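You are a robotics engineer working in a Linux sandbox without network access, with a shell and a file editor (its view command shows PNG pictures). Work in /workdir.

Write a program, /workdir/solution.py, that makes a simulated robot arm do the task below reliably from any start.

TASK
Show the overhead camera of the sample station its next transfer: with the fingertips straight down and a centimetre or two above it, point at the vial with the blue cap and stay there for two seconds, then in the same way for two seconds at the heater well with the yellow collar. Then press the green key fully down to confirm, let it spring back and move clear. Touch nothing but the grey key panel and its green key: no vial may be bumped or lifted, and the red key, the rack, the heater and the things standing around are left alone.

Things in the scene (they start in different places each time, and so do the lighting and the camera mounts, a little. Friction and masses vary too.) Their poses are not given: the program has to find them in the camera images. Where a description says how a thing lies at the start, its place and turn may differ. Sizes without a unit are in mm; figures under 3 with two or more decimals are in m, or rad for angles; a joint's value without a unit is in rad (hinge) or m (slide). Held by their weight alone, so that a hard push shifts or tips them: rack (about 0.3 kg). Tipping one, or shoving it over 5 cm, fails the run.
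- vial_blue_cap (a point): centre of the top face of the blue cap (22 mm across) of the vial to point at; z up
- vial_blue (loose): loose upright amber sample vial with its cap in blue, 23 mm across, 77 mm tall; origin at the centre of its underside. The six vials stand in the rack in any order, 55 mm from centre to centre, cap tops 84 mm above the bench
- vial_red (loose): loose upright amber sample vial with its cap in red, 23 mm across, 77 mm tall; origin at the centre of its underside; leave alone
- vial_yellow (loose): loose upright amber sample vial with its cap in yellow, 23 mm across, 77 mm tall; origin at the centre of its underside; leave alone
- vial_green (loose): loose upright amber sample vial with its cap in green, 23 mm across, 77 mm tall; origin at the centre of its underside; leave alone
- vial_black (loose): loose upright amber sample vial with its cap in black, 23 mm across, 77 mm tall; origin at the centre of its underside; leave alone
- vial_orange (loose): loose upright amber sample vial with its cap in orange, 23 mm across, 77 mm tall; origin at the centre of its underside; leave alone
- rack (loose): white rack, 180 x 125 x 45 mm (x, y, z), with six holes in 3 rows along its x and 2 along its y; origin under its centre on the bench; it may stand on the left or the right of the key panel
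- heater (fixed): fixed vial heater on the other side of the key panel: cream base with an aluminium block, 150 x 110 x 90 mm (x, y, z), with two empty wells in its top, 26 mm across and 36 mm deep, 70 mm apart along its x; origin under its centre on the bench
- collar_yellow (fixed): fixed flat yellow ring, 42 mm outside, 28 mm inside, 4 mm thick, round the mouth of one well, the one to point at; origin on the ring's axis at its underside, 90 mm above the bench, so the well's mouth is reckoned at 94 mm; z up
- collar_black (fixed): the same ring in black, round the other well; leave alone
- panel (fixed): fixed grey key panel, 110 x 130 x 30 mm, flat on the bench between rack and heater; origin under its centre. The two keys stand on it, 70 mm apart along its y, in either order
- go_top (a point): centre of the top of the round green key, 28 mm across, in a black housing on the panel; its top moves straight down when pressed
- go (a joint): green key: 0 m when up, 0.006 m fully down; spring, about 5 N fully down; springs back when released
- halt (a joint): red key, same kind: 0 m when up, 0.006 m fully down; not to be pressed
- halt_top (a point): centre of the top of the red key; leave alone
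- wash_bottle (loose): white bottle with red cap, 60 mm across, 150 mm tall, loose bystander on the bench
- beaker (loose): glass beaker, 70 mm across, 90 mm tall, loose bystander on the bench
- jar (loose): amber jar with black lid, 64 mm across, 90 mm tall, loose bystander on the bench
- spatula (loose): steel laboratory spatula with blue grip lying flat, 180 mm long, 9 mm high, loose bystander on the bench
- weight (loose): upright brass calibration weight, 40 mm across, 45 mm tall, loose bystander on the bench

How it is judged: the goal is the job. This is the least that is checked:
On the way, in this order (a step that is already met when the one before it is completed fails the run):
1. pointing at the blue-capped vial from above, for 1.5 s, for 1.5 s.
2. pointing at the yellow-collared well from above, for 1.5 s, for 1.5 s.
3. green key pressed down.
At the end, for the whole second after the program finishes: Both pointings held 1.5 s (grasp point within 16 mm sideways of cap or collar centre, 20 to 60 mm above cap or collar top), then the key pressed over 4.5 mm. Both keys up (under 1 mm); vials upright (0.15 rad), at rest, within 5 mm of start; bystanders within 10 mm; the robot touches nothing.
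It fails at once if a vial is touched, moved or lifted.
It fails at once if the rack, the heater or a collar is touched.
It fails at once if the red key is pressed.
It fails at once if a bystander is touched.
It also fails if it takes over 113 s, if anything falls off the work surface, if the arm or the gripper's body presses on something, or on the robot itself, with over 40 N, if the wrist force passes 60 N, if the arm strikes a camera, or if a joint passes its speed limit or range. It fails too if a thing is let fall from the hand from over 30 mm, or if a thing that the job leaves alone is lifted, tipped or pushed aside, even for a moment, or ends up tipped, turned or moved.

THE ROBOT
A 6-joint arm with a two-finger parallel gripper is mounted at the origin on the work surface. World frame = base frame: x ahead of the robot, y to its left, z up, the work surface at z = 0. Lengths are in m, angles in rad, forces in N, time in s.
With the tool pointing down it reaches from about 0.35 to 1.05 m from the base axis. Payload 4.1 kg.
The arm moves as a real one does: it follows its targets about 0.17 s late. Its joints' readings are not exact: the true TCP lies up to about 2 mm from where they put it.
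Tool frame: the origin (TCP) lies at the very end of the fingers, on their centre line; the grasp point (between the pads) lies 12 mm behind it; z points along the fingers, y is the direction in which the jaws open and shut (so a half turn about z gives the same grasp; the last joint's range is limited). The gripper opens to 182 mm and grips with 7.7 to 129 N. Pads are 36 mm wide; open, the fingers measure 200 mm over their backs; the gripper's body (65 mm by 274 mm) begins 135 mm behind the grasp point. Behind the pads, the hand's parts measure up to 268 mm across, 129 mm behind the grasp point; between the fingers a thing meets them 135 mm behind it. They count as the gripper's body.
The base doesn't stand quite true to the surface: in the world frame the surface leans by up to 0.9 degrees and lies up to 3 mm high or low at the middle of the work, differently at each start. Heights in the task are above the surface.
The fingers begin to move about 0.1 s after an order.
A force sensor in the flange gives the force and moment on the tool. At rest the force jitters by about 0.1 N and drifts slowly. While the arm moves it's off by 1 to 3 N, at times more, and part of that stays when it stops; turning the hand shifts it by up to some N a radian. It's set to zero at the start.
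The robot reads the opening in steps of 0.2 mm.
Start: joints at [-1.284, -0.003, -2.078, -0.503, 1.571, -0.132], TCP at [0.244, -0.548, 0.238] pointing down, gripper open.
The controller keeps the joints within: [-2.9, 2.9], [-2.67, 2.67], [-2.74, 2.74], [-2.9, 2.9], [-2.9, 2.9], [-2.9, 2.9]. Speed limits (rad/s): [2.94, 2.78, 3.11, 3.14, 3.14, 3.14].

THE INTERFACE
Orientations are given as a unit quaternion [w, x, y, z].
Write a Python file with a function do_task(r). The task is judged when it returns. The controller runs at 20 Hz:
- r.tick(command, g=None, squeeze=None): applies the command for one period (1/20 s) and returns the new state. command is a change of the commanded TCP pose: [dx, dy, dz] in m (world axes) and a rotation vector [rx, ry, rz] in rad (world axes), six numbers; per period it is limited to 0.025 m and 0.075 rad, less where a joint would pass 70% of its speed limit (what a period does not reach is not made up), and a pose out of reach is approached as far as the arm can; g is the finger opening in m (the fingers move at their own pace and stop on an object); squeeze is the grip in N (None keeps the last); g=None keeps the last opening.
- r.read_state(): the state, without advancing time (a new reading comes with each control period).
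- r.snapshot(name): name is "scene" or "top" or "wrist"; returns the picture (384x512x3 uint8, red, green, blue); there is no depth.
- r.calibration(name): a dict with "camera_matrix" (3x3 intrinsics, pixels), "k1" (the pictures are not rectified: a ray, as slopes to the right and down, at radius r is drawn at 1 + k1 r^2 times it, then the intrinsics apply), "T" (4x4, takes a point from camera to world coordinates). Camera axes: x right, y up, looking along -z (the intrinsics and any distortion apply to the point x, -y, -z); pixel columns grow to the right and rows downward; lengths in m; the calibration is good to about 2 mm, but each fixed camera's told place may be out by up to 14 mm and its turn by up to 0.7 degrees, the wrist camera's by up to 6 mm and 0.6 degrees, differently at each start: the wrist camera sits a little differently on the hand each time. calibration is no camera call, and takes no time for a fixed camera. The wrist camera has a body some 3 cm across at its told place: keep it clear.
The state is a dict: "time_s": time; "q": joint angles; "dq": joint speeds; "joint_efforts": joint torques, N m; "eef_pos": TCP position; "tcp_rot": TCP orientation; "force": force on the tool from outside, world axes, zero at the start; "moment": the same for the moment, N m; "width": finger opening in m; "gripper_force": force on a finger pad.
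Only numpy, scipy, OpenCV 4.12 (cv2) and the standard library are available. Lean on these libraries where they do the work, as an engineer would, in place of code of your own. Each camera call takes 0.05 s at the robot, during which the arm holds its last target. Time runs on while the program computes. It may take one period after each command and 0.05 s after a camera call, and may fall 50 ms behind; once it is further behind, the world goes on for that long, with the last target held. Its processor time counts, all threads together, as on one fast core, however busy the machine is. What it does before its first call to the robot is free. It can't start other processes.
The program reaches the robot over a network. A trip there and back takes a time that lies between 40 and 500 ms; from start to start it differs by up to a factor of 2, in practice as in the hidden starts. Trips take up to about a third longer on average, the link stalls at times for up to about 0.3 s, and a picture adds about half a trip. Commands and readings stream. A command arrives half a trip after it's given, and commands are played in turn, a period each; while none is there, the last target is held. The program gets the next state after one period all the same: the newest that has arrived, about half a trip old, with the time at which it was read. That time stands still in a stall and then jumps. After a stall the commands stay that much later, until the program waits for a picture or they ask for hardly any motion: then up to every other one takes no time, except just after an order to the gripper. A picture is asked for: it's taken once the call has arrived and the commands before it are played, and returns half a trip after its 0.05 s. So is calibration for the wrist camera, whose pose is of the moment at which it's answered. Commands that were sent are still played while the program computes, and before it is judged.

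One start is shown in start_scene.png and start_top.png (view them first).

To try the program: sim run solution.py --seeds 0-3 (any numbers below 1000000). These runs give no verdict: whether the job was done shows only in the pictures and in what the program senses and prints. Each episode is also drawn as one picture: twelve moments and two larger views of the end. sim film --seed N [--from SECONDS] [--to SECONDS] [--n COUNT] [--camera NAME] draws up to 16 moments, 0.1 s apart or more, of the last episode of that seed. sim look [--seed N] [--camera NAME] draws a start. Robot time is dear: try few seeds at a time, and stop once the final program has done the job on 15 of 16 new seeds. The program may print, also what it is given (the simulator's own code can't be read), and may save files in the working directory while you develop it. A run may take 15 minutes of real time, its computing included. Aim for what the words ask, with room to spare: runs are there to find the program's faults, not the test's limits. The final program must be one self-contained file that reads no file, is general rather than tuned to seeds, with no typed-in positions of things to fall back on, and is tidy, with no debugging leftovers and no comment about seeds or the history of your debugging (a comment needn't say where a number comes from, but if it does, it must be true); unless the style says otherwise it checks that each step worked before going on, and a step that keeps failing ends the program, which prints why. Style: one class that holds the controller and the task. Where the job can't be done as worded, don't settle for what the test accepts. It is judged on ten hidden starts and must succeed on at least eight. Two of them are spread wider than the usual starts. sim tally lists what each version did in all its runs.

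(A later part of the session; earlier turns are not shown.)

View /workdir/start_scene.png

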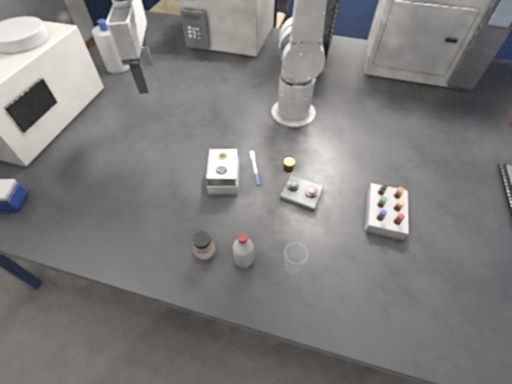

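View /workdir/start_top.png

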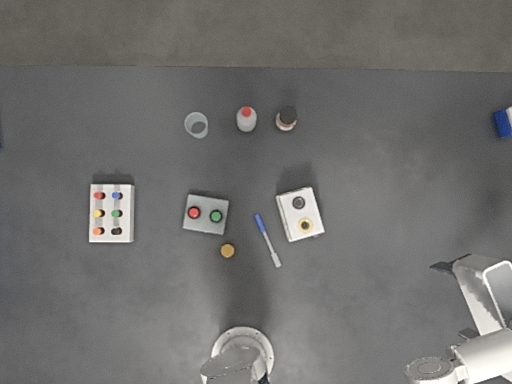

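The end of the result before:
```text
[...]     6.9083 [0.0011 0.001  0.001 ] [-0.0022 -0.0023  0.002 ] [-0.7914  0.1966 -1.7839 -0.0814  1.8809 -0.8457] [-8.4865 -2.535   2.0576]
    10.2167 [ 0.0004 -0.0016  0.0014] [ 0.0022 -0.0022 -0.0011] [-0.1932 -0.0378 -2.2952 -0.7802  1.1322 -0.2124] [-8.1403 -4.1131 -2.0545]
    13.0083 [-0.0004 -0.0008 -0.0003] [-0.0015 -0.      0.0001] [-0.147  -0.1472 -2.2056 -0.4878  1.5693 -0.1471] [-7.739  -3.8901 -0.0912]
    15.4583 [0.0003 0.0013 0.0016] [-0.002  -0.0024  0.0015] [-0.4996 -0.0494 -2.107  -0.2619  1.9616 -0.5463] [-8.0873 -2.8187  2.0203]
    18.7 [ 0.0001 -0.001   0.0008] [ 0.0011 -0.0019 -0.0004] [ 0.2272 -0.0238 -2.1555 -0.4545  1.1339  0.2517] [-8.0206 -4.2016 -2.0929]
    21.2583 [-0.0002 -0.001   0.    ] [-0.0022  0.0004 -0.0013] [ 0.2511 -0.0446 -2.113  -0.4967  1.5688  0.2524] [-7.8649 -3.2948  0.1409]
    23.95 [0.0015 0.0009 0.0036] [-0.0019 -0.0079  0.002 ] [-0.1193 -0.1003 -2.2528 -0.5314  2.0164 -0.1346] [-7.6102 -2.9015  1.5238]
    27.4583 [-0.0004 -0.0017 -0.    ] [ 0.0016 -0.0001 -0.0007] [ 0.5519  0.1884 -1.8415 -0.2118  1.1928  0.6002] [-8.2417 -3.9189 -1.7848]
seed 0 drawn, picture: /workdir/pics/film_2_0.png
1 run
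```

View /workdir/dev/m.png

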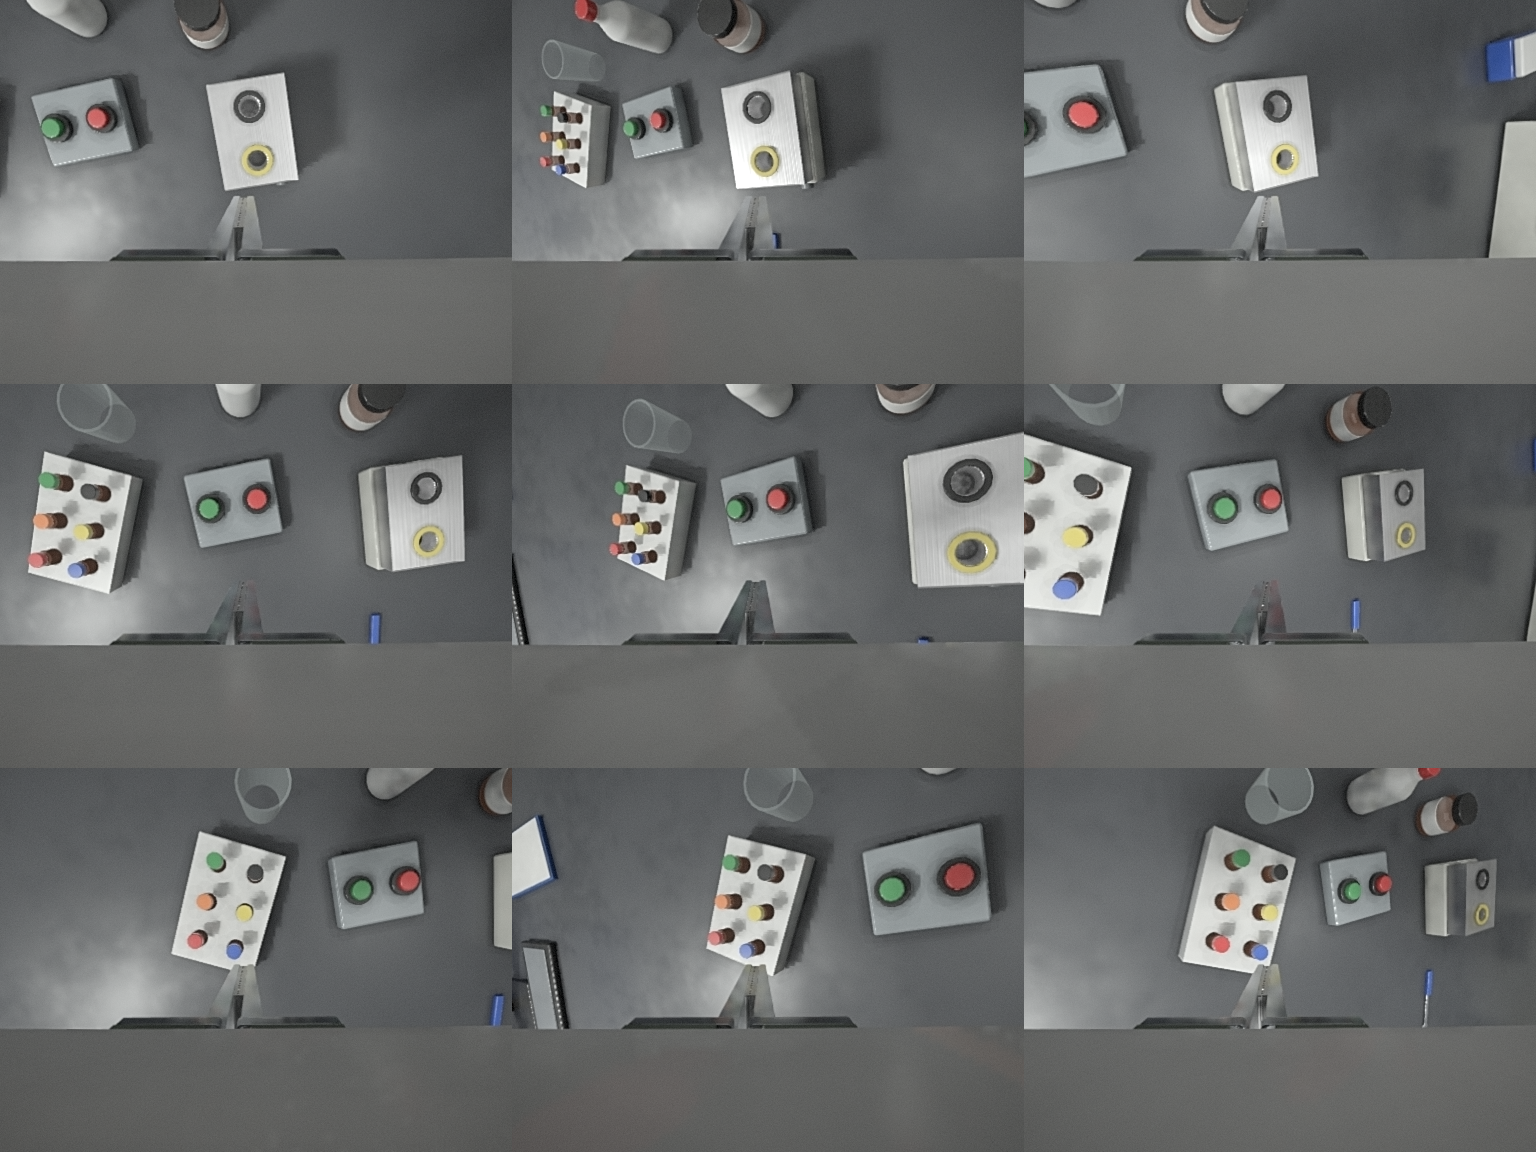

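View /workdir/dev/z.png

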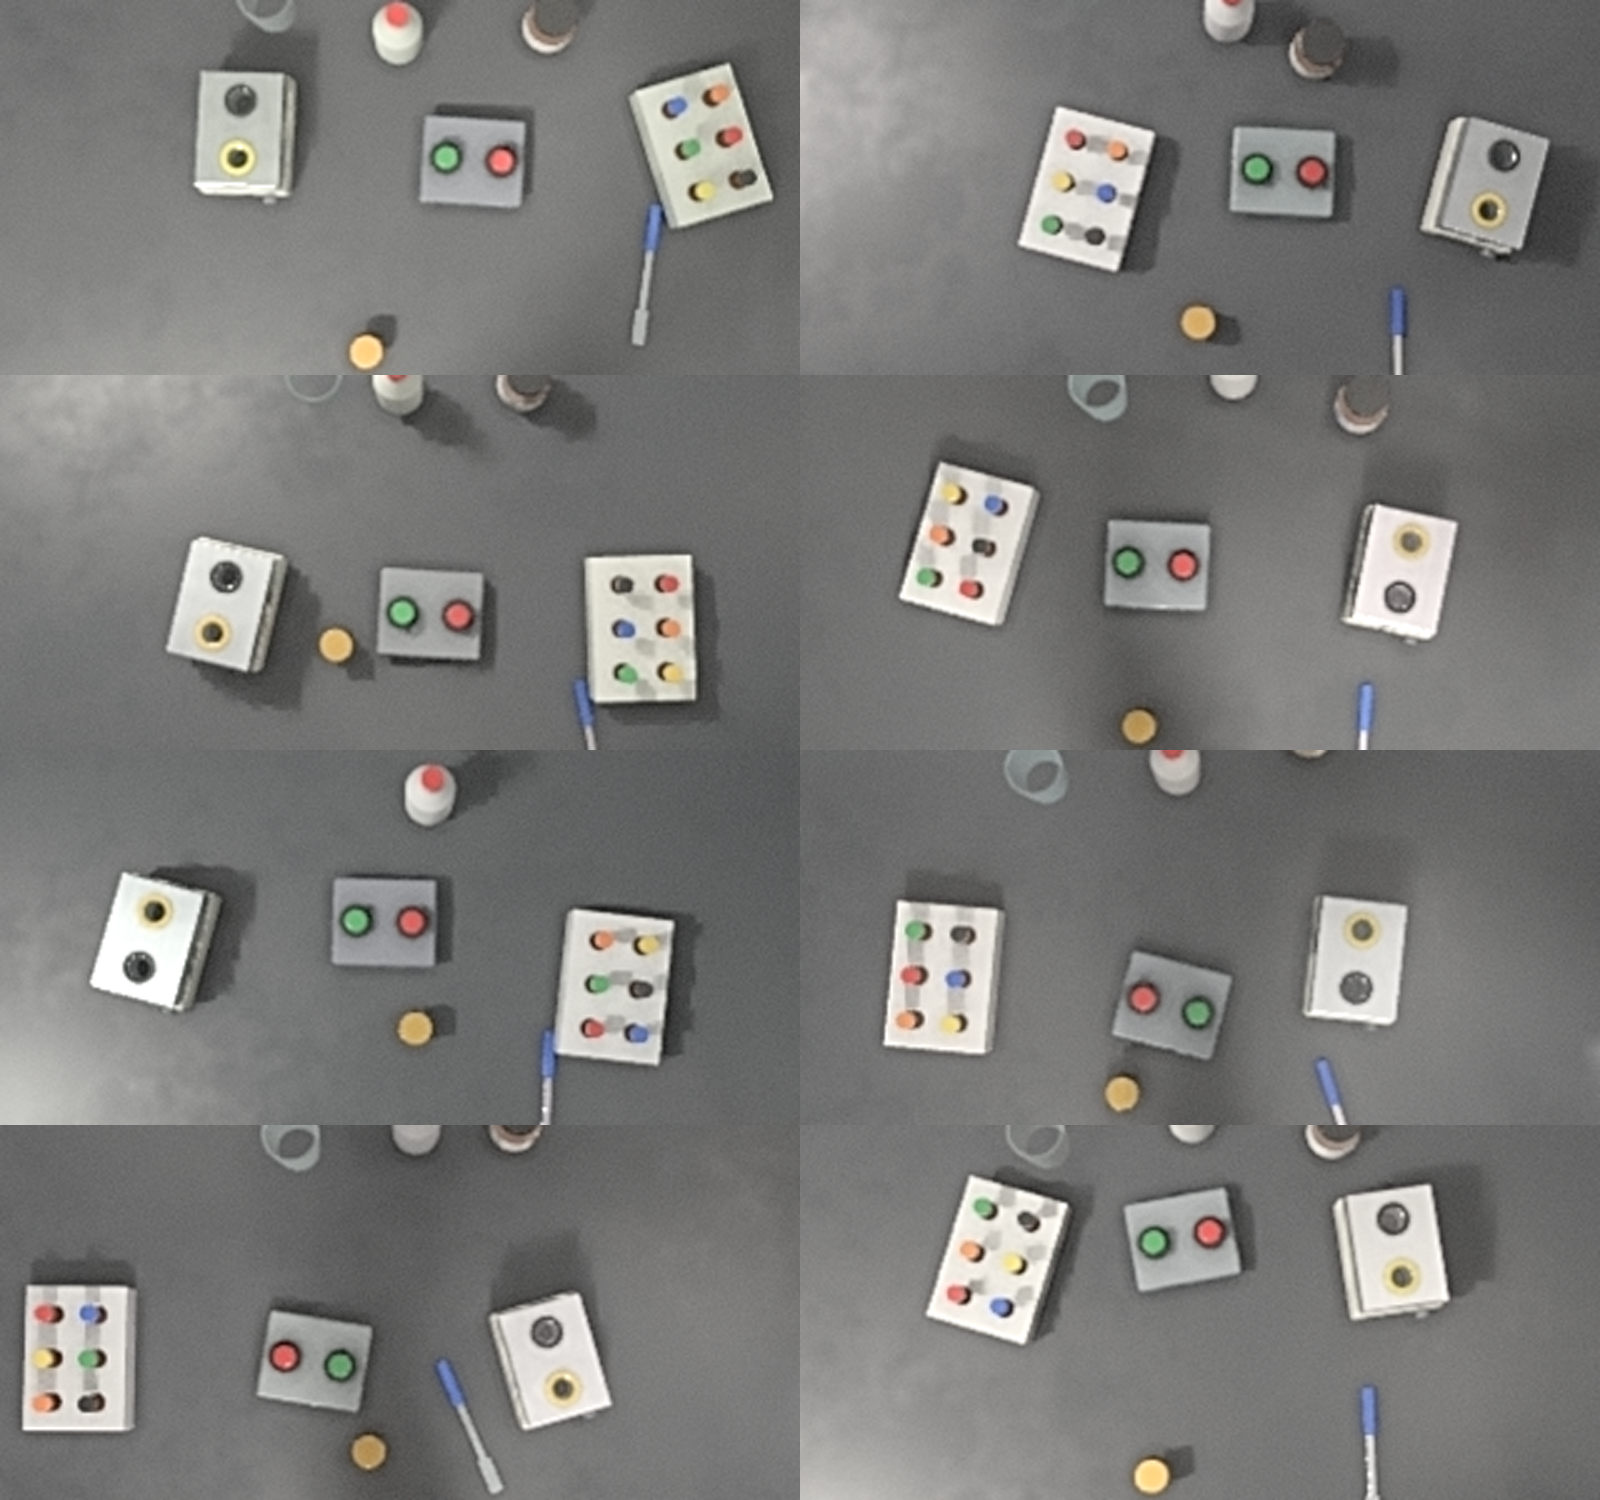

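```bash
cd /workdir; cat > dev/a.py <<'E'
import pickle,numpy as np,cv2
from scipy.spatial.transform import Rotation as R
np.set_printoptions(precision=4,suppress=True,linewidth=150)
o=pickle.load(open('dev/probe.pkl','rb'))
for n,im,c,s in o[2:]:
    Rt=R.from_quat(s['tcp_rot'],scalar_first=True)
    print(Rt.inv().apply(c['T'][:3,3]-s['eef_pos']),(Rt.inv()*R.from_matrix(c['T'][:3,:3])).as_rotvec())
def crop(i,x,y): return cv2.resize(o[i][1][y-32:y+32,x-32:x+32],None,fx=6,fy=6,interpolation=cv2.INTER_CUBIC)
cv2.imwrite('dev/z.png',np.vstack([np.hstack([crop(3,122,128),crop(6,226,125),crop(2,52,128),crop(10,328,122)]),np.hstack([crop(5,78,185),crop(9,237,180),crop(10,236,183),crop(8,235,182)]),np.hstack([crop(2,257,160),crop(3,252,160),crop(4,260,160),crop(2,240,215)])])[...,::-1])
E
python dev/a.py
```

View /workdir/dev/z.png

```text
[ 0.0711  0.0134 -0.2446] [2.1163 2.1176 0.21  ]
[ 0.0711  0.0134 -0.2446] [2.1164 2.1176 0.21  ]
[ 0.0711  0.0134 -0.2446] [2.1164 2.1176 0.21  ]
[ 0.0711  0.0134 -0.2446] [2.1164 2.1176 0.21  ]
[ 0.0711  0.0134 -0.2446] [2.1163 2.1177 0.21  ]
[ 0.0711  0.0134 -0.2446] [2.1163 2.1177 0.21  ]
[ 0.0711  0.0134 -0.2446] [2.1163 2.1176 0.21  ]
[ 0.0711  0.0135 -0.2446] [2.1163 2.1177 0.21  ]
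[ 0.0711  0.0134 -0.2446] [2.1164 2.1176 0.21  ]
```

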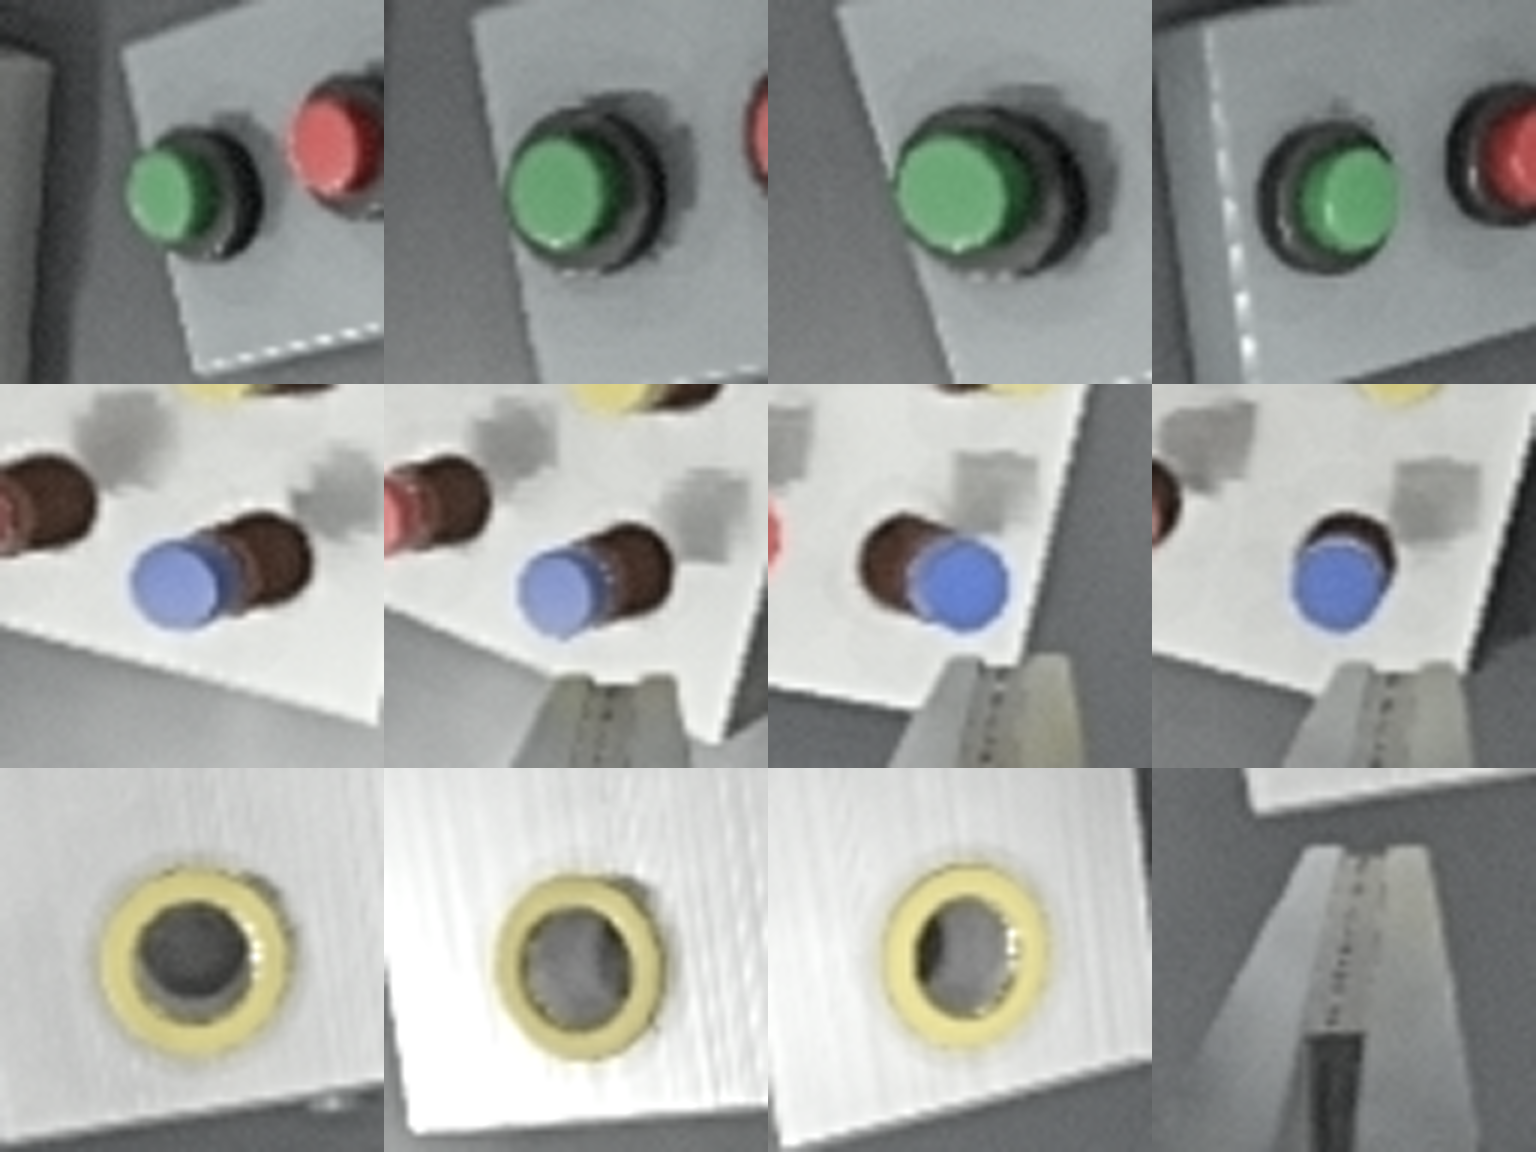

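```bash
cd /workdir; cat > solution.py <<'E'
"""Point at the blue-capped vial, then at the yellow-collared well, then press the green key.

The overhead camera finds the three targets roughly. The wrist camera then views each from
several directions, and one least-squares fit gives their positions together with the error
of the camera's mount. The key is pressed in small steps under watch of the force sensor.
"""
import cv2
import numpy as np
from scipy.optimize import least_squares
from scipy.spatial.transform import Rotation

# Top face of each target: colour, diameter, height above the bench, uncertainty of that height.
# The key's height is only a first guess for the fit.
TARGETS = {
    "blue cap": dict(colour="blue", diameter=0.022, height=0.084, spread=0.004),
    "yellow collar": dict(colour="yellow", diameter=0.042, height=0.094, spread=0.004),
    "green key": dict(colour="green", diameter=0.028, height=0.052, spread=0.010),
}
KEY_SPACING = 0.070
KEY_TRAVEL = 0.006
KEY_SPRING_FORCE = 5.0

PERIOD = 0.05
SPEED = 0.30            # peak TCP speed in free space
APPROACH_SPEED = 0.08   # peak TCP speed near things
TURN_SPEED = 1.1
TRAVEL_HEIGHT = 0.21    # fingertips well above the 150 mm bottle
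POINT_GAP = 0.016       # fingertips above the thing pointed at
POINT_TIME = 2.3
BUMP_FORCE = 20.0
TRIES = 3

OPTICAL_AXES = np.array([1.0, -1.0, -1.0])  # camera axes <-> OpenCV's axes
UP = np.array([0.0, 0.0, 1.0])


class TransferPointer:
    """Controller, perception and task sequence."""

    def __init__(self, robot):
        self.robot = robot
        self.state = robot.read_state()
        self.goal_pos, self.goal_rot = self.tcp_pose()
        self.wrist = robot.calibration("wrist")
        self.mount = np.linalg.inv(self.tcp_matrix()) @ self.wrist["T"]
        self.mount_error = np.zeros(6)
        self.points = {}     # target -> centre of its top face
        self.sightings = []  # (target, told camera pose, unit ray in camera axes)

    # ---------------------------------------------------------------- task

    def run(self):
        self.find_targets()
        self.survey()
        self.point_at("blue cap")
        self.point_at("yellow collar")
        self.press("green key")

    def find_targets(self):
        """Place the targets roughly from overhead; the wrist camera looks for any missed."""
        self.search(self.robot.snapshot("top"), self.robot.calibration("top"))
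        for attempt in range(TRIES + 1):
            missing = [name for name in TARGETS if name not in self.points]
            if not missing:
                return
            if attempt == TRIES or not self.points:
                raise RuntimeError("cannot find the " + " or the ".join(missing))
            centre = self.points.get("green key", np.mean(list(self.points.values()), axis=0))
            self.move([centre[0], centre[1], 0.33 + 0.04 * attempt], self.hand_rotation(centre))
            image, told = self.wrist_picture()
            self.search(image, dict(self.wrist, T=told))

    def survey(self):
        """View each target from two sides, with the hand turned both ways to expose the mount."""
        order = sorted(TARGETS, key=lambda name: np.linalg.norm(self.points[name] - self.goal_pos))
        yaw = 0.8
        for name in order:
            for attempt in range(TRIES):
                seen = self.view(name, tilt=0.35 - 0.08 * attempt, yaw=yaw)
                yaw = -yaw
                seen &= self.view(name, tilt=-0.35 + 0.08 * attempt, yaw=yaw)
                if seen:
                    break
            else:
                raise RuntimeError(f"the wrist camera cannot see the {name} from both sides")

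    def line_up(self, name):
        """Check the target's position from straight above, then centre the fingers over it."""
        for attempt in range(TRIES):
            before = self.points[name]
            seen = self.view(name, tilt=0.0, yaw=0.4 * attempt)
            if seen and np.linalg.norm(self.points[name] - before) < 0.003:
                break
        else:
            raise RuntimeError(f"the views of the {name} do not agree")
        point, target = self.points[name], TARGETS[name]
        if abs(point[2] - target["height"]) > 3 * target["spread"]:
            raise RuntimeError(f"what looks like the {name} is {point[2]:.3f} m high")
        self.move([point[0], point[1], TRAVEL_HEIGHT], self.hand_rotation(point), settle=False)
        return point

    def point_at(self, name):
        spot = self.line_up(name) + POINT_GAP * UP
        self.move(spot, speed=APPROACH_SPEED)
        for _ in range(TRIES):
            if self.hold(spot, POINT_TIME):
                print(f"pointed at the {name} for {POINT_TIME} s")
                self.retreat()
                return
            self.settle()
        raise RuntimeError(f"cannot hold still over the {name}")

    def press(self, name):
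        for _ in range(TRIES):
            top = self.line_up(name)
            self.move(top + 0.004 * UP, speed=APPROACH_SPEED)
            bottomed = self.push_to_stop(top)
            self.move(top + 0.010 * UP, speed=0.02, settle=False)
            self.retreat()
            if bottomed:
                self.check_released(name, top)
                print(f"pressed the {name} fully down and released it")
                return
        raise RuntimeError(f"the {name} does not go fully down")

    def push_to_stop(self, top):
        """Step down until the force is well above the spring's; true if that was at full travel.

        Each step is waited out before the next, so the link's delay cannot cause an overshoot.
        """
        free_force = self.steady_force()
        force = 0.0
        while self.goal_pos[2] > top[2] - KEY_TRAVEL - 0.008:
            step = 0.0015 if force < 0.4 * KEY_SPRING_FORCE else 0.0006
            self.move(self.goal_pos - step * UP, settle=False)
            force = self.steady_force() - free_force
            if force > 2 * KEY_SPRING_FORCE:
                return top[2] - self.state["eef_pos"][2] > KEY_TRAVEL / 2
        return False

    def check_released(self, name, top):
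        """Look at the key from the side: its top must be back where it was."""
        for attempt in range(TRIES):
            self.move(*self.view_pose(name, tilt=0.35, yaw=0.3 * attempt))
            image, told = self.wrist_picture()
            centre = self.top_centre(name, image, dict(self.wrist, T=self.corrected(told)))
            if centre is not None and np.linalg.norm(centre - top) < 0.002:
                return
        raise RuntimeError(f"the {name} is not seen to have sprung back")

    # -------------------------------------------------------------- motion

    def tcp_pose(self):
        return (np.array(self.state["eef_pos"]),
                Rotation.from_quat(self.state["tcp_rot"], scalar_first=True))

    def tcp_matrix(self):
        pos, rot = self.tcp_pose()
        return self.transform(pos, rot)

    @staticmethod
    def transform(pos, rot):
        matrix = np.eye(4)
        matrix[:3, :3], matrix[:3, 3] = rot.as_matrix(), pos
        return matrix

    @staticmethod
    def hand_rotation(point, tilt=0.0, yaw=0.0):
        """Fingers down, turned by yaw and leant sideways about the line from base to point."""
        azimuth = np.arctan2(point[1], point[0])
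        return Rotation.from_euler("ZXZ", [azimuth, tilt, yaw]) * Rotation.from_euler("x", np.pi)

    def tick(self, command=(0.0,) * 6):
        self.state = self.robot.tick(np.asarray(command), g=0.0)

    def move(self, pos, rot=None, speed=SPEED, settle=True):
        """Move the commanded pose along a straight line with a smooth start and stop."""
        pos = np.array(pos, dtype=float)
        rot = self.goal_rot if rot is None else rot
        self.stream(pos - self.goal_pos, (rot * self.goal_rot.inv()).as_rotvec(), speed)
        self.goal_pos, self.goal_rot = pos, rot
        if settle:
            self.settle()

    def stream(self, shift, turn, speed):
        distance, angle = np.linalg.norm(shift), np.linalg.norm(turn)
        duration = max(1.5 * distance / speed, 1.5 * angle / TURN_SPEED, 2.5 * np.sqrt(distance))
        phase = np.linspace(0.0, 1.0, int(duration / PERIOD) + 2)
        for share in np.diff(phase ** 2 * (3 - 2 * phase)):
            self.tick(share * np.r_[shift, turn])

    def wait_for_rest(self):
        """Return once all commands sent have been played and the arm stands still."""
        self.robot.calibration("wrist")
        for _ in range(100):
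            self.tick()
            if np.abs(self.state["dq"]).max() < 0.01:
                return
        raise RuntimeError("the arm does not come to rest")

    def settle(self):
        """Wait for the arm to reach the goal, making up for any motion the controller dropped."""
        for _ in range(TRIES):
            self.wait_for_rest()
            pos, rot = self.tcp_pose()
            shift, turn = self.goal_pos - pos, (self.goal_rot * rot.inv()).as_rotvec()
            if np.linalg.norm(shift) < 0.003 and np.linalg.norm(turn) < 0.02:
                return
            self.stream(shift, turn, APPROACH_SPEED)
        raise RuntimeError(f"the arm does not reach {np.round(self.goal_pos, 3)}")

    def hold(self, spot, duration):
        """Stay put for a duration of robot time; false if the fingertips stray from the spot."""
        start = self.state["time_s"]
        while self.state["time_s"] < start + duration:
            self.tick()
            if np.linalg.norm(self.state["eef_pos"] - spot) > 0.004:
                return False
        return True

    def steady_force(self):
        """Upward force on the tool, averaged at rest."""
        self.wait_for_rest()
        readings = []
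        for _ in range(3):
            self.tick()
            readings.append(self.state["force"][2])
        return np.mean(readings)

    def retreat(self):
        """Rise straight up to the travel height."""
        x, y, z = self.goal_pos
        self.move([x, y, max(z, TRAVEL_HEIGHT)], settle=False)

    # --------------------------------------------------------- wrist views

    def view_pose(self, name, tilt, yaw):
        """A pose at travel height from which the target shows just ahead of the fingertips."""
        point = self.points[name]
        rot = self.hand_rotation(point, tilt, yaw)
        aim, fingers = point - rot.apply([0.025, 0.0, 0.0]), rot.apply(UP)
        return aim + fingers * (TRAVEL_HEIGHT - aim[2]) / fingers[2], rot

    def wrist_picture(self):
        """A wrist picture and the camera's told pose; the arm must be at rest."""
        image = self.robot.snapshot("wrist")
        self.state = self.robot.read_state()
        return image, self.tcp_matrix() @ self.mount

    def corrected(self, told):
        error = self.mount_error
        return told @ self.transform(error[:3], Rotation.from_rotvec(error[3:]))

    def view(self, name, tilt, yaw):
        """Take a wrist picture of a target and refit with all it shows; true if it was seen."""
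        self.move(*self.view_pose(name, tilt, yaw))
        image, told = self.wrist_picture()
        pose = self.corrected(told)
        seen = []
        for other in TARGETS:
            centre = self.top_centre(other, image, dict(self.wrist, T=pose))
            if centre is not None:
                ray = pose[:3, :3].T @ (centre - pose[:3, 3])
                self.sightings.append((other, told, ray / np.linalg.norm(ray)))
                seen.append(other)
        if seen:
            self.fit()
        return name in seen

    def fit(self):
        """Fit the targets' positions and the wrist camera's mount error to all sightings."""
        names = list(TARGETS)
        index = [names.index(name) for name, _, _ in self.sightings]
        poses = np.array([told for _, told, _ in self.sightings])
        rays = np.array([ray for _, _, ray in self.sightings])
        heights = np.array([TARGETS[name]["height"] for name in names])
        spreads = np.array([TARGETS[name]["spread"] for name in names])
        start = np.array([self.points[name] for name in names])
        mount_spread = np.repeat([0.004, 0.007], 3)

        def residuals(x):
            error, points = x[:6], x[6:].reshape(-1, 3)
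            local = np.einsum("nji,nj->ni", poses[:, :3, :3], points[index] - poses[:, :3, 3])
            local -= error[:3]
            miss = np.cross(local, Rotation.from_rotvec(error[3:]).apply(rays))
            return np.r_[miss.ravel() / 0.0008, error / mount_spread,
                         (points[:, 2] - heights) / spreads, (points - start).ravel() / 0.05]

        x = least_squares(residuals, np.r_[self.mount_error, start.ravel()],
                          loss="soft_l1", f_scale=2.0, x_scale=0.001, max_nfev=25).x
        self.mount_error = x[:6]
        self.points = dict(zip(names, x[6:].reshape(-1, 3)))

    # ---------------------------------------------------- image processing

    @staticmethod
    def plan_view(image, camera, centre, half_size, pitch):
        """Resample a picture onto the level plane through centre.

        Returns the resampled picture (rows along x, columns along y; black where the camera
        does not see) and the world point of each of its pixels.
        """
        xs, ys = (np.arange(-half, half, pitch) for half in half_size)
        grid = centre + np.stack(np.meshgrid(xs, ys, [0.0], indexing="ij"), axis=-1)[:, :, 0]
        pose, matrix = camera["T"], camera["camera_matrix"]
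        local = (grid - pose[:3, 3]) @ pose[:3, :3] * OPTICAL_AXES
        slopes = np.clip(local[..., :2] / np.maximum(local[..., 2:], 1e-3), -1.5, 1.5)
        slopes *= 1 + camera["k1"] * np.sum(slopes ** 2, axis=-1, keepdims=True)
        pixels = (slopes @ matrix[:2, :2].T + matrix[:2, 2]).astype(np.float32)
        return cv2.remap(image, pixels, None, cv2.INTER_LINEAR).astype(np.float32), grid

    @staticmethod
    def strength(image, colour):
        """How strongly each pixel shows a colour, in grey levels."""
        red, green, blue = cv2.split(image)
        if colour == "yellow":
            return np.minimum(red, green) - blue
        own, *others = {"red": (red, green, blue), "green": (green, red, blue),
                        "blue": (blue, red, green)}[colour]
        return own - np.maximum(*others)

    def search(self, image, camera):
        """Add the targets not yet placed that a wide view of the bench shows."""
        for name, target in TARGETS.items():
            if name not in self.points:
                score, grid = self.score_map(name, image, camera)
                if score.max() > 8.0:
                    self.points[name] = grid[np.unravel_index(score.argmax(), score.shape)]

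    def score_map(self, name, image, camera):
        """Rate each place in front of the robot by the target's colour, shape and surroundings."""
        target, pitch = TARGETS[name], 0.0025
        plan, grid = self.plan_view(image, camera, np.array([0.6, 0.0, target["height"]]),
                                    (0.35, 0.6), pitch)
        colour = cv2.GaussianBlur(self.strength(plan, target["colour"]), (0, 0), 0.8)
        light = plan.max(axis=2)

        def ring(radius, width=1):
            n = round(radius / pitch)
            size = n + width
            return cv2.circle(np.zeros((2 * size + 1,) * 2, np.uint8), (size, size), n, 1, width)

        def ring_mean(values, radius):
            return cv2.filter2D(values, -1, ring(radius) / ring(radius).sum())

        if name == "yellow collar":  # a ring, unlike the yellow cap and the brass weight
            all_round = cv2.erode(cv2.dilate(colour, np.ones((3, 3))), ring(0.0175))
            return all_round - np.maximum(colour, ring_mean(colour, 0.03)), grid
        spot = cv2.blur(colour, (5, 5)) - np.maximum(cv2.dilate(colour, ring(0.025)), 0)
        spot = np.maximum(spot, 0)
        if name == "blue cap":  # a spot on the white rack, unlike the spatula's grip
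            whiteness = ring_mean(light, 0.0225) / np.median(light[light > 0]) - 1
            return spot * np.clip(whiteness, 0, 1), grid
        # The key has a dark housing and the red key beside it, unlike the green cap.
        red = cv2.dilate(cv2.blur(self.strength(plan, "red"), (5, 5)), ring(KEY_SPACING, 2))
        housing = 1 - ring_mean(light, 0.0175) / (ring_mean(light, 0.0275) + 1)
        return np.minimum(spot, red) * np.clip(2 * housing, 0, 1), grid

    def top_centre(self, name, image, camera):
        """Centre of the target's top face near its expected place, or None if not clearly seen.

        The coloured side wall shows towards the camera, so a circle is fitted to the far half
        of the outline, which is the rim of the top face.
        """
        target, expected, pitch = TARGETS[name], self.points[name], 0.0006
        away = expected - camera["T"][:3, 3]
        if np.hypot(*away[:2]) > -0.9 * away[2]:
            return None
        reach = target["diameter"] / 2 + 0.04
        plan, grid = self.plan_view(image, camera, expected, (reach, reach), pitch)
        if (plan.max(axis=2) == 0).mean() > 0.05:
            return None
        colour = cv2.GaussianBlur(self.strength(plan, target["colour"]), (0, 0), 1.0)
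        peak = np.percentile(colour, 97.5)
        if peak < 15:
            return None
        mask = (colour > (peak + np.median(colour)) / 2).astype(np.uint8)
        outlines, _ = cv2.findContours(mask, cv2.RETR_EXTERNAL, cv2.CHAIN_APPROX_NONE)
        best = None
        for outline in outlines:
            if cv2.contourArea(outline) * pitch ** 2 < 0.4 * target["diameter"] ** 2:
                continue
            rim = grid[outline[:, 0, 1], outline[:, 0, 0], :2]
            far = rim[(rim - rim.mean(axis=0)) @ away[:2] > 0]
            circle = least_squares(lambda c: np.hypot(*(far - c[:2]).T) - c[2],
                                   [*rim.mean(axis=0), target["diameter"] / 2],
                                   loss="soft_l1", f_scale=0.0005, x_scale=0.001)
            size_error = abs(2 * circle.x[2] / target["diameter"] - 1)
            if size_error < 0.2 and circle.fun.std() < 0.0008:
                if best is None or size_error < best[0]:
                    best = size_error, np.r_[circle.x[:2], expected[2]]
        return None if best is None else best[1]


def do_task(r):
    task = TransferPointer(r)
    try:
        task.run()
    except RuntimeError as reason:
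        print(f"stopped: {reason}")
        task.retreat()
E
for s in $(seq 7 30); do sim look --seed $s --camera top >/dev/null; done; ls pics | wc -l
cat > dev/b.py <<'E'
import pickle,numpy as np,cv2,sys,glob,time
sys.path.insert(0,'.')
from solution import *
np.set_printoptions(precision=4,suppress=True,linewidth=150)
o=pickle.load(open('dev/probe.pkl','rb'))
t=TransferPointer.__new__(TransferPointer)
def rep(im,c,tag):
    s=''
    for n in TARGETS:
        t0=time.time();sc,g=t.score_map(n,im,c);dt=time.time()-t0; p=g[np.unravel_index(sc.argmax(),sc.shape)]
        s+=f" | {n} {p[:2]} {sc.max():5.1f} / {sc[np.linalg.norm(g-p,axis=2)>0.03].max():5.1f}"
    print(tag,s,round(dt,3))
for f in sorted(glob.glob('pics/look_*.png'),key=lambda f:int(f[10:-4]))+['start_top.png']: rep(cv2.imread(f)[...,::-1].copy(),o[0][2],f[-8:])
for n,im,c,s in o: rep(im,c,n)
t.points={};t.search(o[0][1],o[0][2]);print(t.points);t.mount_error=np.zeros(6);t.sightings=[]
for n,im,c,s in o[2:]:
    t.move=lambda *a:None;t.wrist=c;t.wrist_picture=lambda:(im,c['T'])
    t0=time.time();t.view('green key',0,0);print(len(t.sightings),np.array(list(t.points.values())).ravel(),t.mount_error,round(time.time()-t0,3))
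for n,told,ray in t.sightings:
    T=t.corrected(told);print(n,np.linalg.norm(np.cross(t.points[n]-T[:3,3],T[:3,:3]@ray)).round(4))
E
python dev/b.py
```

```text
33
ok_1.png  | blue cap [ 0.6325 -0.335 ]  36.5 /   0.7 | yellow collar [0.5775 0.1925]  25.5 /   1.3 | green key [ 0.5775 -0.0575]  39.7 /  12.2 0.049
ok_2.png  | blue cap [0.535 0.115]  47.7 /   0.0 | yellow collar [ 0.5075 -0.345 ]  25.9 /   2.4 | green key [ 0.565 -0.07 ]  41.9 /   5.0 0.045
ok_3.png  | blue cap [ 0.455 -0.27 ]  35.6 /   0.9 | yellow collar [0.4575 0.225 ]  28.9 /   0.9 | green key [ 0.48   -0.0025]  41.8 /  16.7 0.044
ok_4.png  | blue cap [0.615 0.25 ]  40.9 /   1.6 | yellow collar [ 0.5625 -0.2525]  27.1 /   2.4 | green key [0.5425 0.09  ]  41.0 /  14.6 0.05
ok_5.png  | blue cap [ 0.42  -0.285]  41.5 /   2.4 | yellow collar [0.575 0.295]  29.1 /   1.0 | green key [0.5625 0.055 ]  41.6 /  14.3 0.052
ok_6.png  | blue cap [0.4925 0.295 ]  48.0 /   1.9 | yellow collar [ 0.545  -0.1925]  25.6 /   2.6 | green key [0.4475 0.005 ]  29.6 /  16.5 0.051
ok_7.png  | blue cap [0.475  0.0075]   0.0 /   0.0 | yellow collar [ 0.325 -0.54 ]   0.5 /   0.5 | green key [ 0.25   -0.5975]  -0.0 /  -0.0 0.048
ok_8.png  | blue cap [0.415 0.36 ]  48.8 /   0.3 | yellow collar [ 0.5025 -0.24  ]  28.2 /   1.7 | green key [0.485  0.0625]  41.6 /  18.4 0.05
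ok_9.png  | blue cap [0.48   0.3275]  35.8 /   1.7 | yellow collar [ 0.4575 -0.2775]  29.4 /   2.5 | green key [0.4875 0.0125]  29.1 /  16.3 0.056
k_10.png  | blue cap [ 0.66 -0.17]  39.3 /   0.6 | yellow collar [0.6575 0.2825]  27.9 /   3.4 | green key [0.6075 0.0575]  38.3 /  14.5 0.049
k_11.png  | blue cap [0.66   0.2475]  47.2 /   0.9 | yellow collar [ 0.5775 -0.2925]  24.7 /   2.9 | green key [ 0.6025 -0.02  ]  32.4 /   9.8 0.051
k_12.png  | blue cap [0.4425 0.205 ]  33.7 /   2.2 | yellow collar [ 0.4475 -0.3175]  33.8 /   1.7 | green key [ 0.4325 -0.0175]  41.3 /  12.1 0.051
k_13.png  | blue cap [ 0.465 -0.335]  46.6 /   0.6 | yellow collar [0.39  0.245]  29.2 /   0.9 | green key [ 0.4675 -0.0675]  47.2 /  10.8 0.051
k_14.png  | blue cap [0.42   0.1425]  42.5 /   0.4 | yellow collar [ 0.5375 -0.4025]  26.9 /   0.7 | green key [ 0.48   -0.1025]  32.0 /   6.2 0.051
k_15.png  | blue cap [ 0.595 -0.38 ]  49.9 /   0.7 | yellow collar [0.6075 0.1575]  27.3 /   2.0 | green key [ 0.55 -0.05]  40.9 /  16.2 0.05
k_16.png  | blue cap [0.45 0.21]  40.0 /   0.6 | yellow collar [ 0.4425 -0.355 ]  28.4 /   3.0 | green key [ 0.5275 -0.0825]  27.7 /  11.2 0.046
k_17.png  | blue cap [ 0.4075 -0.4475]  34.8 /   2.2 | yellow collar [0.4975 0.1475]  33.0 /   1.7 | green key [ 0.48   -0.1775]  36.2 /   6.3 0.052
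k_18.png  | blue cap [ 0.405  -0.3375]  29.4 /   0.5 | yellow collar [0.4625 0.215 ]  18.4 /   1.7 | green key [ 0.445 -0.025]  37.6 /  12.5 0.049
k_19.png  | blue cap [ 0.555  -0.2025]  55.2 /   1.7 | yellow collar [0.62   0.2975]  33.8 /   1.2 | green key [0.545  0.0375]  36.0 /  11.6 0.046
k_20.png  | blue cap [ 0.495  -0.2575]  38.0 /   0.3 | yellow collar [0.495  0.2775]  23.0 /   2.5 | green key [0.4975 0.04  ]  29.6 /   9.1 0.049
k_21.png  | blue cap [ 0.505  -0.2525]  35.2 /   0.4 | yellow collar [0.5475 0.345 ]  26.9 /   1.5 | green key [0.525 0.115]  36.7 /   8.4 0.055
k_22.png  | blue cap [0.625  0.2225]  31.4 /   0.0 | yellow collar [ 0.57   -0.3025]  24.7 /   0.6 | green key [ 0.6075 -0.0675]  30.2 /   4.6 0.051
k_23.png  | blue cap [ 0.5075 -0.2725]  50.4 /   0.6 | yellow collar [0.6075 0.1875]  28.0 /   1.5 | green key [ 0.585  -0.0925]  42.1 /  15.5 0.052
k_24.png  | blue cap [0.5325 0.275 ]  44.3 /   0.6 | yellow collar [ 0.53   -0.2675]  25.7 /   2.5 | green key [0.51   0.0025]  42.2 /  13.3 0.054
k_25.png  | blue cap [ 0.4575 -0.2125]  36.2 /   0.0 | yellow collar [0.4375 0.29  ]  23.5 /   2.4 | green key [0.49   0.0675]  33.4 /  11.4 0.054
k_26.png  | blue cap [0.645 0.185]  33.3 /   0.5 | yellow collar [ 0.54   -0.3025]  23.2 /   1.0 | green key [ 0.5925 -0.0225]  36.4 /   7.4 0.062
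k_27.png  | blue cap [0.63  0.155]  42.9 /   1.4 | yellow collar [ 0.5425 -0.37  ]  26.6 /   1.6 | green key [ 0.54  -0.085]  26.4 /   6.7 0.054
k_28.png  | blue cap [ 0.575 -0.275]  48.8 /   0.6 | yellow collar [0.5475 0.2525]  30.7 /   5.2 | green key [ 0.6    -0.0475]  38.3 /  12.0 0.053
k_29.png  | blue cap [0.635  0.2125]  37.4 /   0.6 | yellow collar [ 0.515 -0.39 ]  26.0 /   1.3 | green key [ 0.6275 -0.15  ]  31.2 /   9.5 0.053
k_30.png  | blue cap [0.495 0.38 ]  43.8 /   0.1 | yellow collar [ 0.5025 -0.225 ]  36.4 /   1.3 | green key [0.545  0.1325]  32.2 /  12.2 0.062
k_31.png  | blue cap [0.6    0.3475]  32.0 /   0.7 | yellow collar [ 0.545 -0.12 ]  32.8 /   1.7 | green key [0.5775 0.06  ]  28.7 /   9.3 0.052
_top.png  | blue cap [0.5425 0.3725]  47.0 /   1.1 | yellow collar [ 0.4475 -0.1925]  28.8 /   0.9 | green key [0.4775 0.075 ]  37.4 /  19.4 0.052
top  | blue cap [0.55   0.2425]  52.1 /   1.0 | yellow collar [ 0.58   -0.2425]  29.8 /   3.0 | green key [0.63   0.0575]  44.7 /  14.0 0.054
scene  | blue cap [0.52   0.2425]  16.4 /   0.4 | yellow collar [ 0.5575 -0.2475]   4.0 /   1.4 | green key [0.6075 0.055 ]   9.7 /   3.6 0.044
wrist  | blue cap [ 0.5925 -0.005 ]   0.0 /   0.0 | yellow collar [ 0.57   -0.2425]  49.2 /   0.6 | green key [0.6125 0.06  ]  20.9 /   0.0 0.045
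wrist  | blue cap [0.5275 0.25  ]   7.4 /   1.9 | yellow collar [ 0.5675 -0.2425]  43.9 /   0.7 | green key [0.6125 0.06  ]   5.6 /   0.1 0.047
wrist  | blue cap [ 0.4525 -0.265 ]   0.0 /   0.0 | yellow collar [ 0.57  -0.245]  53.8 /   0.6 | green key [0.6125 0.0475]   4.4 /   0.2 0.048
wrist  | blue cap [0.5325 0.2425]  42.7 /   0.6 | yellow collar [ 0.5725 -0.245 ]  50.2 /   3.2 | green key [0.6175 0.0575]  47.1 /   2.0 0.047
wrist  | blue cap [0.535  0.2425]  23.1 /   0.0 | yellow collar [ 0.5725 -0.245 ]  51.0 /   0.5 | green key [0.6175 0.0575]  19.0 /   8.9 0.046
wrist  | blue cap [0.5325 0.2425]  62.8 /   2.8 | yellow collar [ 0.5725 -0.245 ]  37.0 /   3.3 | green key [0.6175 0.0575]  48.0 /   6.2 0.047
wrist  | blue cap [0.535 0.24 ]  60.4 /   0.2 | yellow collar [0.6175 0.0725]   2.3 /   1.5 | green key [0.62   0.0575]  37.9 /  16.0 0.047
wrist  | blue cap [0.5375 0.24  ]  41.4 /   0.0 | yellow collar [0.62 0.05]   4.4 /   0.6 | green key [0.62  0.055]  46.7 /   2.0 0.046
wrist  | blue cap [0.5375 0.2425]  61.9 /   1.9 | yellow collar [ 0.575  -0.2425]  25.4 /   1.1 | green key [0.62 0.06]  22.1 /  14.8 0.048
{'blue cap': array([0.55  , 0.2425, 0.084 ]), 'yellow collar': array([ 0.58  , -0.2425,  0.094 ]), 'green key': array([0.63  , 0.0575, 0.052 ])}
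2 [ 0.55    0.2425  0.084   0.5692 -0.2434  0.094   0.6131  0.0614  0.0521] [ 0.      0.0002  0.      0.0002 -0.     -0.0001] 0.053
3 [ 0.55    0.2425  0.084   0.5687 -0.2442  0.095   0.6128  0.0605  0.052 ] [ 0.0006  0.     -0.0001 -0.0001 -0.0007 -0.0002] 0.027
4 [ 0.55    0.2425  0.084   0.5689 -0.2451  0.0952  0.6127  0.0595  0.052 ] [ 0.0011  0.     -0.0001 -0.0005 -0.0012 -0.0006] 0.035
7 [ 0.5355  0.2427  0.084   0.5694 -0.245   0.0952  0.6174  0.0543  0.0562] [ 0.001   0.0004 -0.0017 -0.0002  0.0001 -0.0151] 0.048
8 [ 0.5355  0.2422  0.084   0.5694 -0.2447  0.0951  0.6172  0.0546  0.0549] [ 0.0003  0.0005 -0.0024 -0.     -0.0013 -0.0148] 0.03
9 [ 0.5363  0.2426  0.084   0.57   -0.2444  0.0951  0.6182  0.0548  0.0551] [ 0.0001  0.0004 -0.0023  0.0016 -0.0009 -0.0153] 0.025
11 [ 0.5378  0.2384  0.0878  0.5703 -0.2453  0.0952  0.6187  0.0538  0.0545] [ 0.0002  0.0005 -0.0025  0.0024 -0.0029 -0.0167] 0.032
13 [ 0.5371  0.2386  0.0877  0.5698 -0.2451  0.0952  0.6181  0.0541  0.0545] [-0.0001  0.0005 -0.0025  0.0012 -0.003  -0.0162] 0.041
15 [ 0.5366  0.2386  0.0884  0.5691 -0.2448  0.0952  0.6174  0.0544  0.0545] [-0.0002  0.0005 -0.0025 -0.0007 -0.0026 -0.0165] 0.029
yellow collar 0.0001
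green key 0.0002
yellow collar 0.0005
yellow collar 0.0004
blue cap 0.0004
yellow collar 0.0002
green key 0.0
green key 0.0007
green key 0.0007
blue cap 0.0001
green key 0.0004
blue cap 0.0003
green key 0.0004
blue cap 0.0002
green key 0.0004
```

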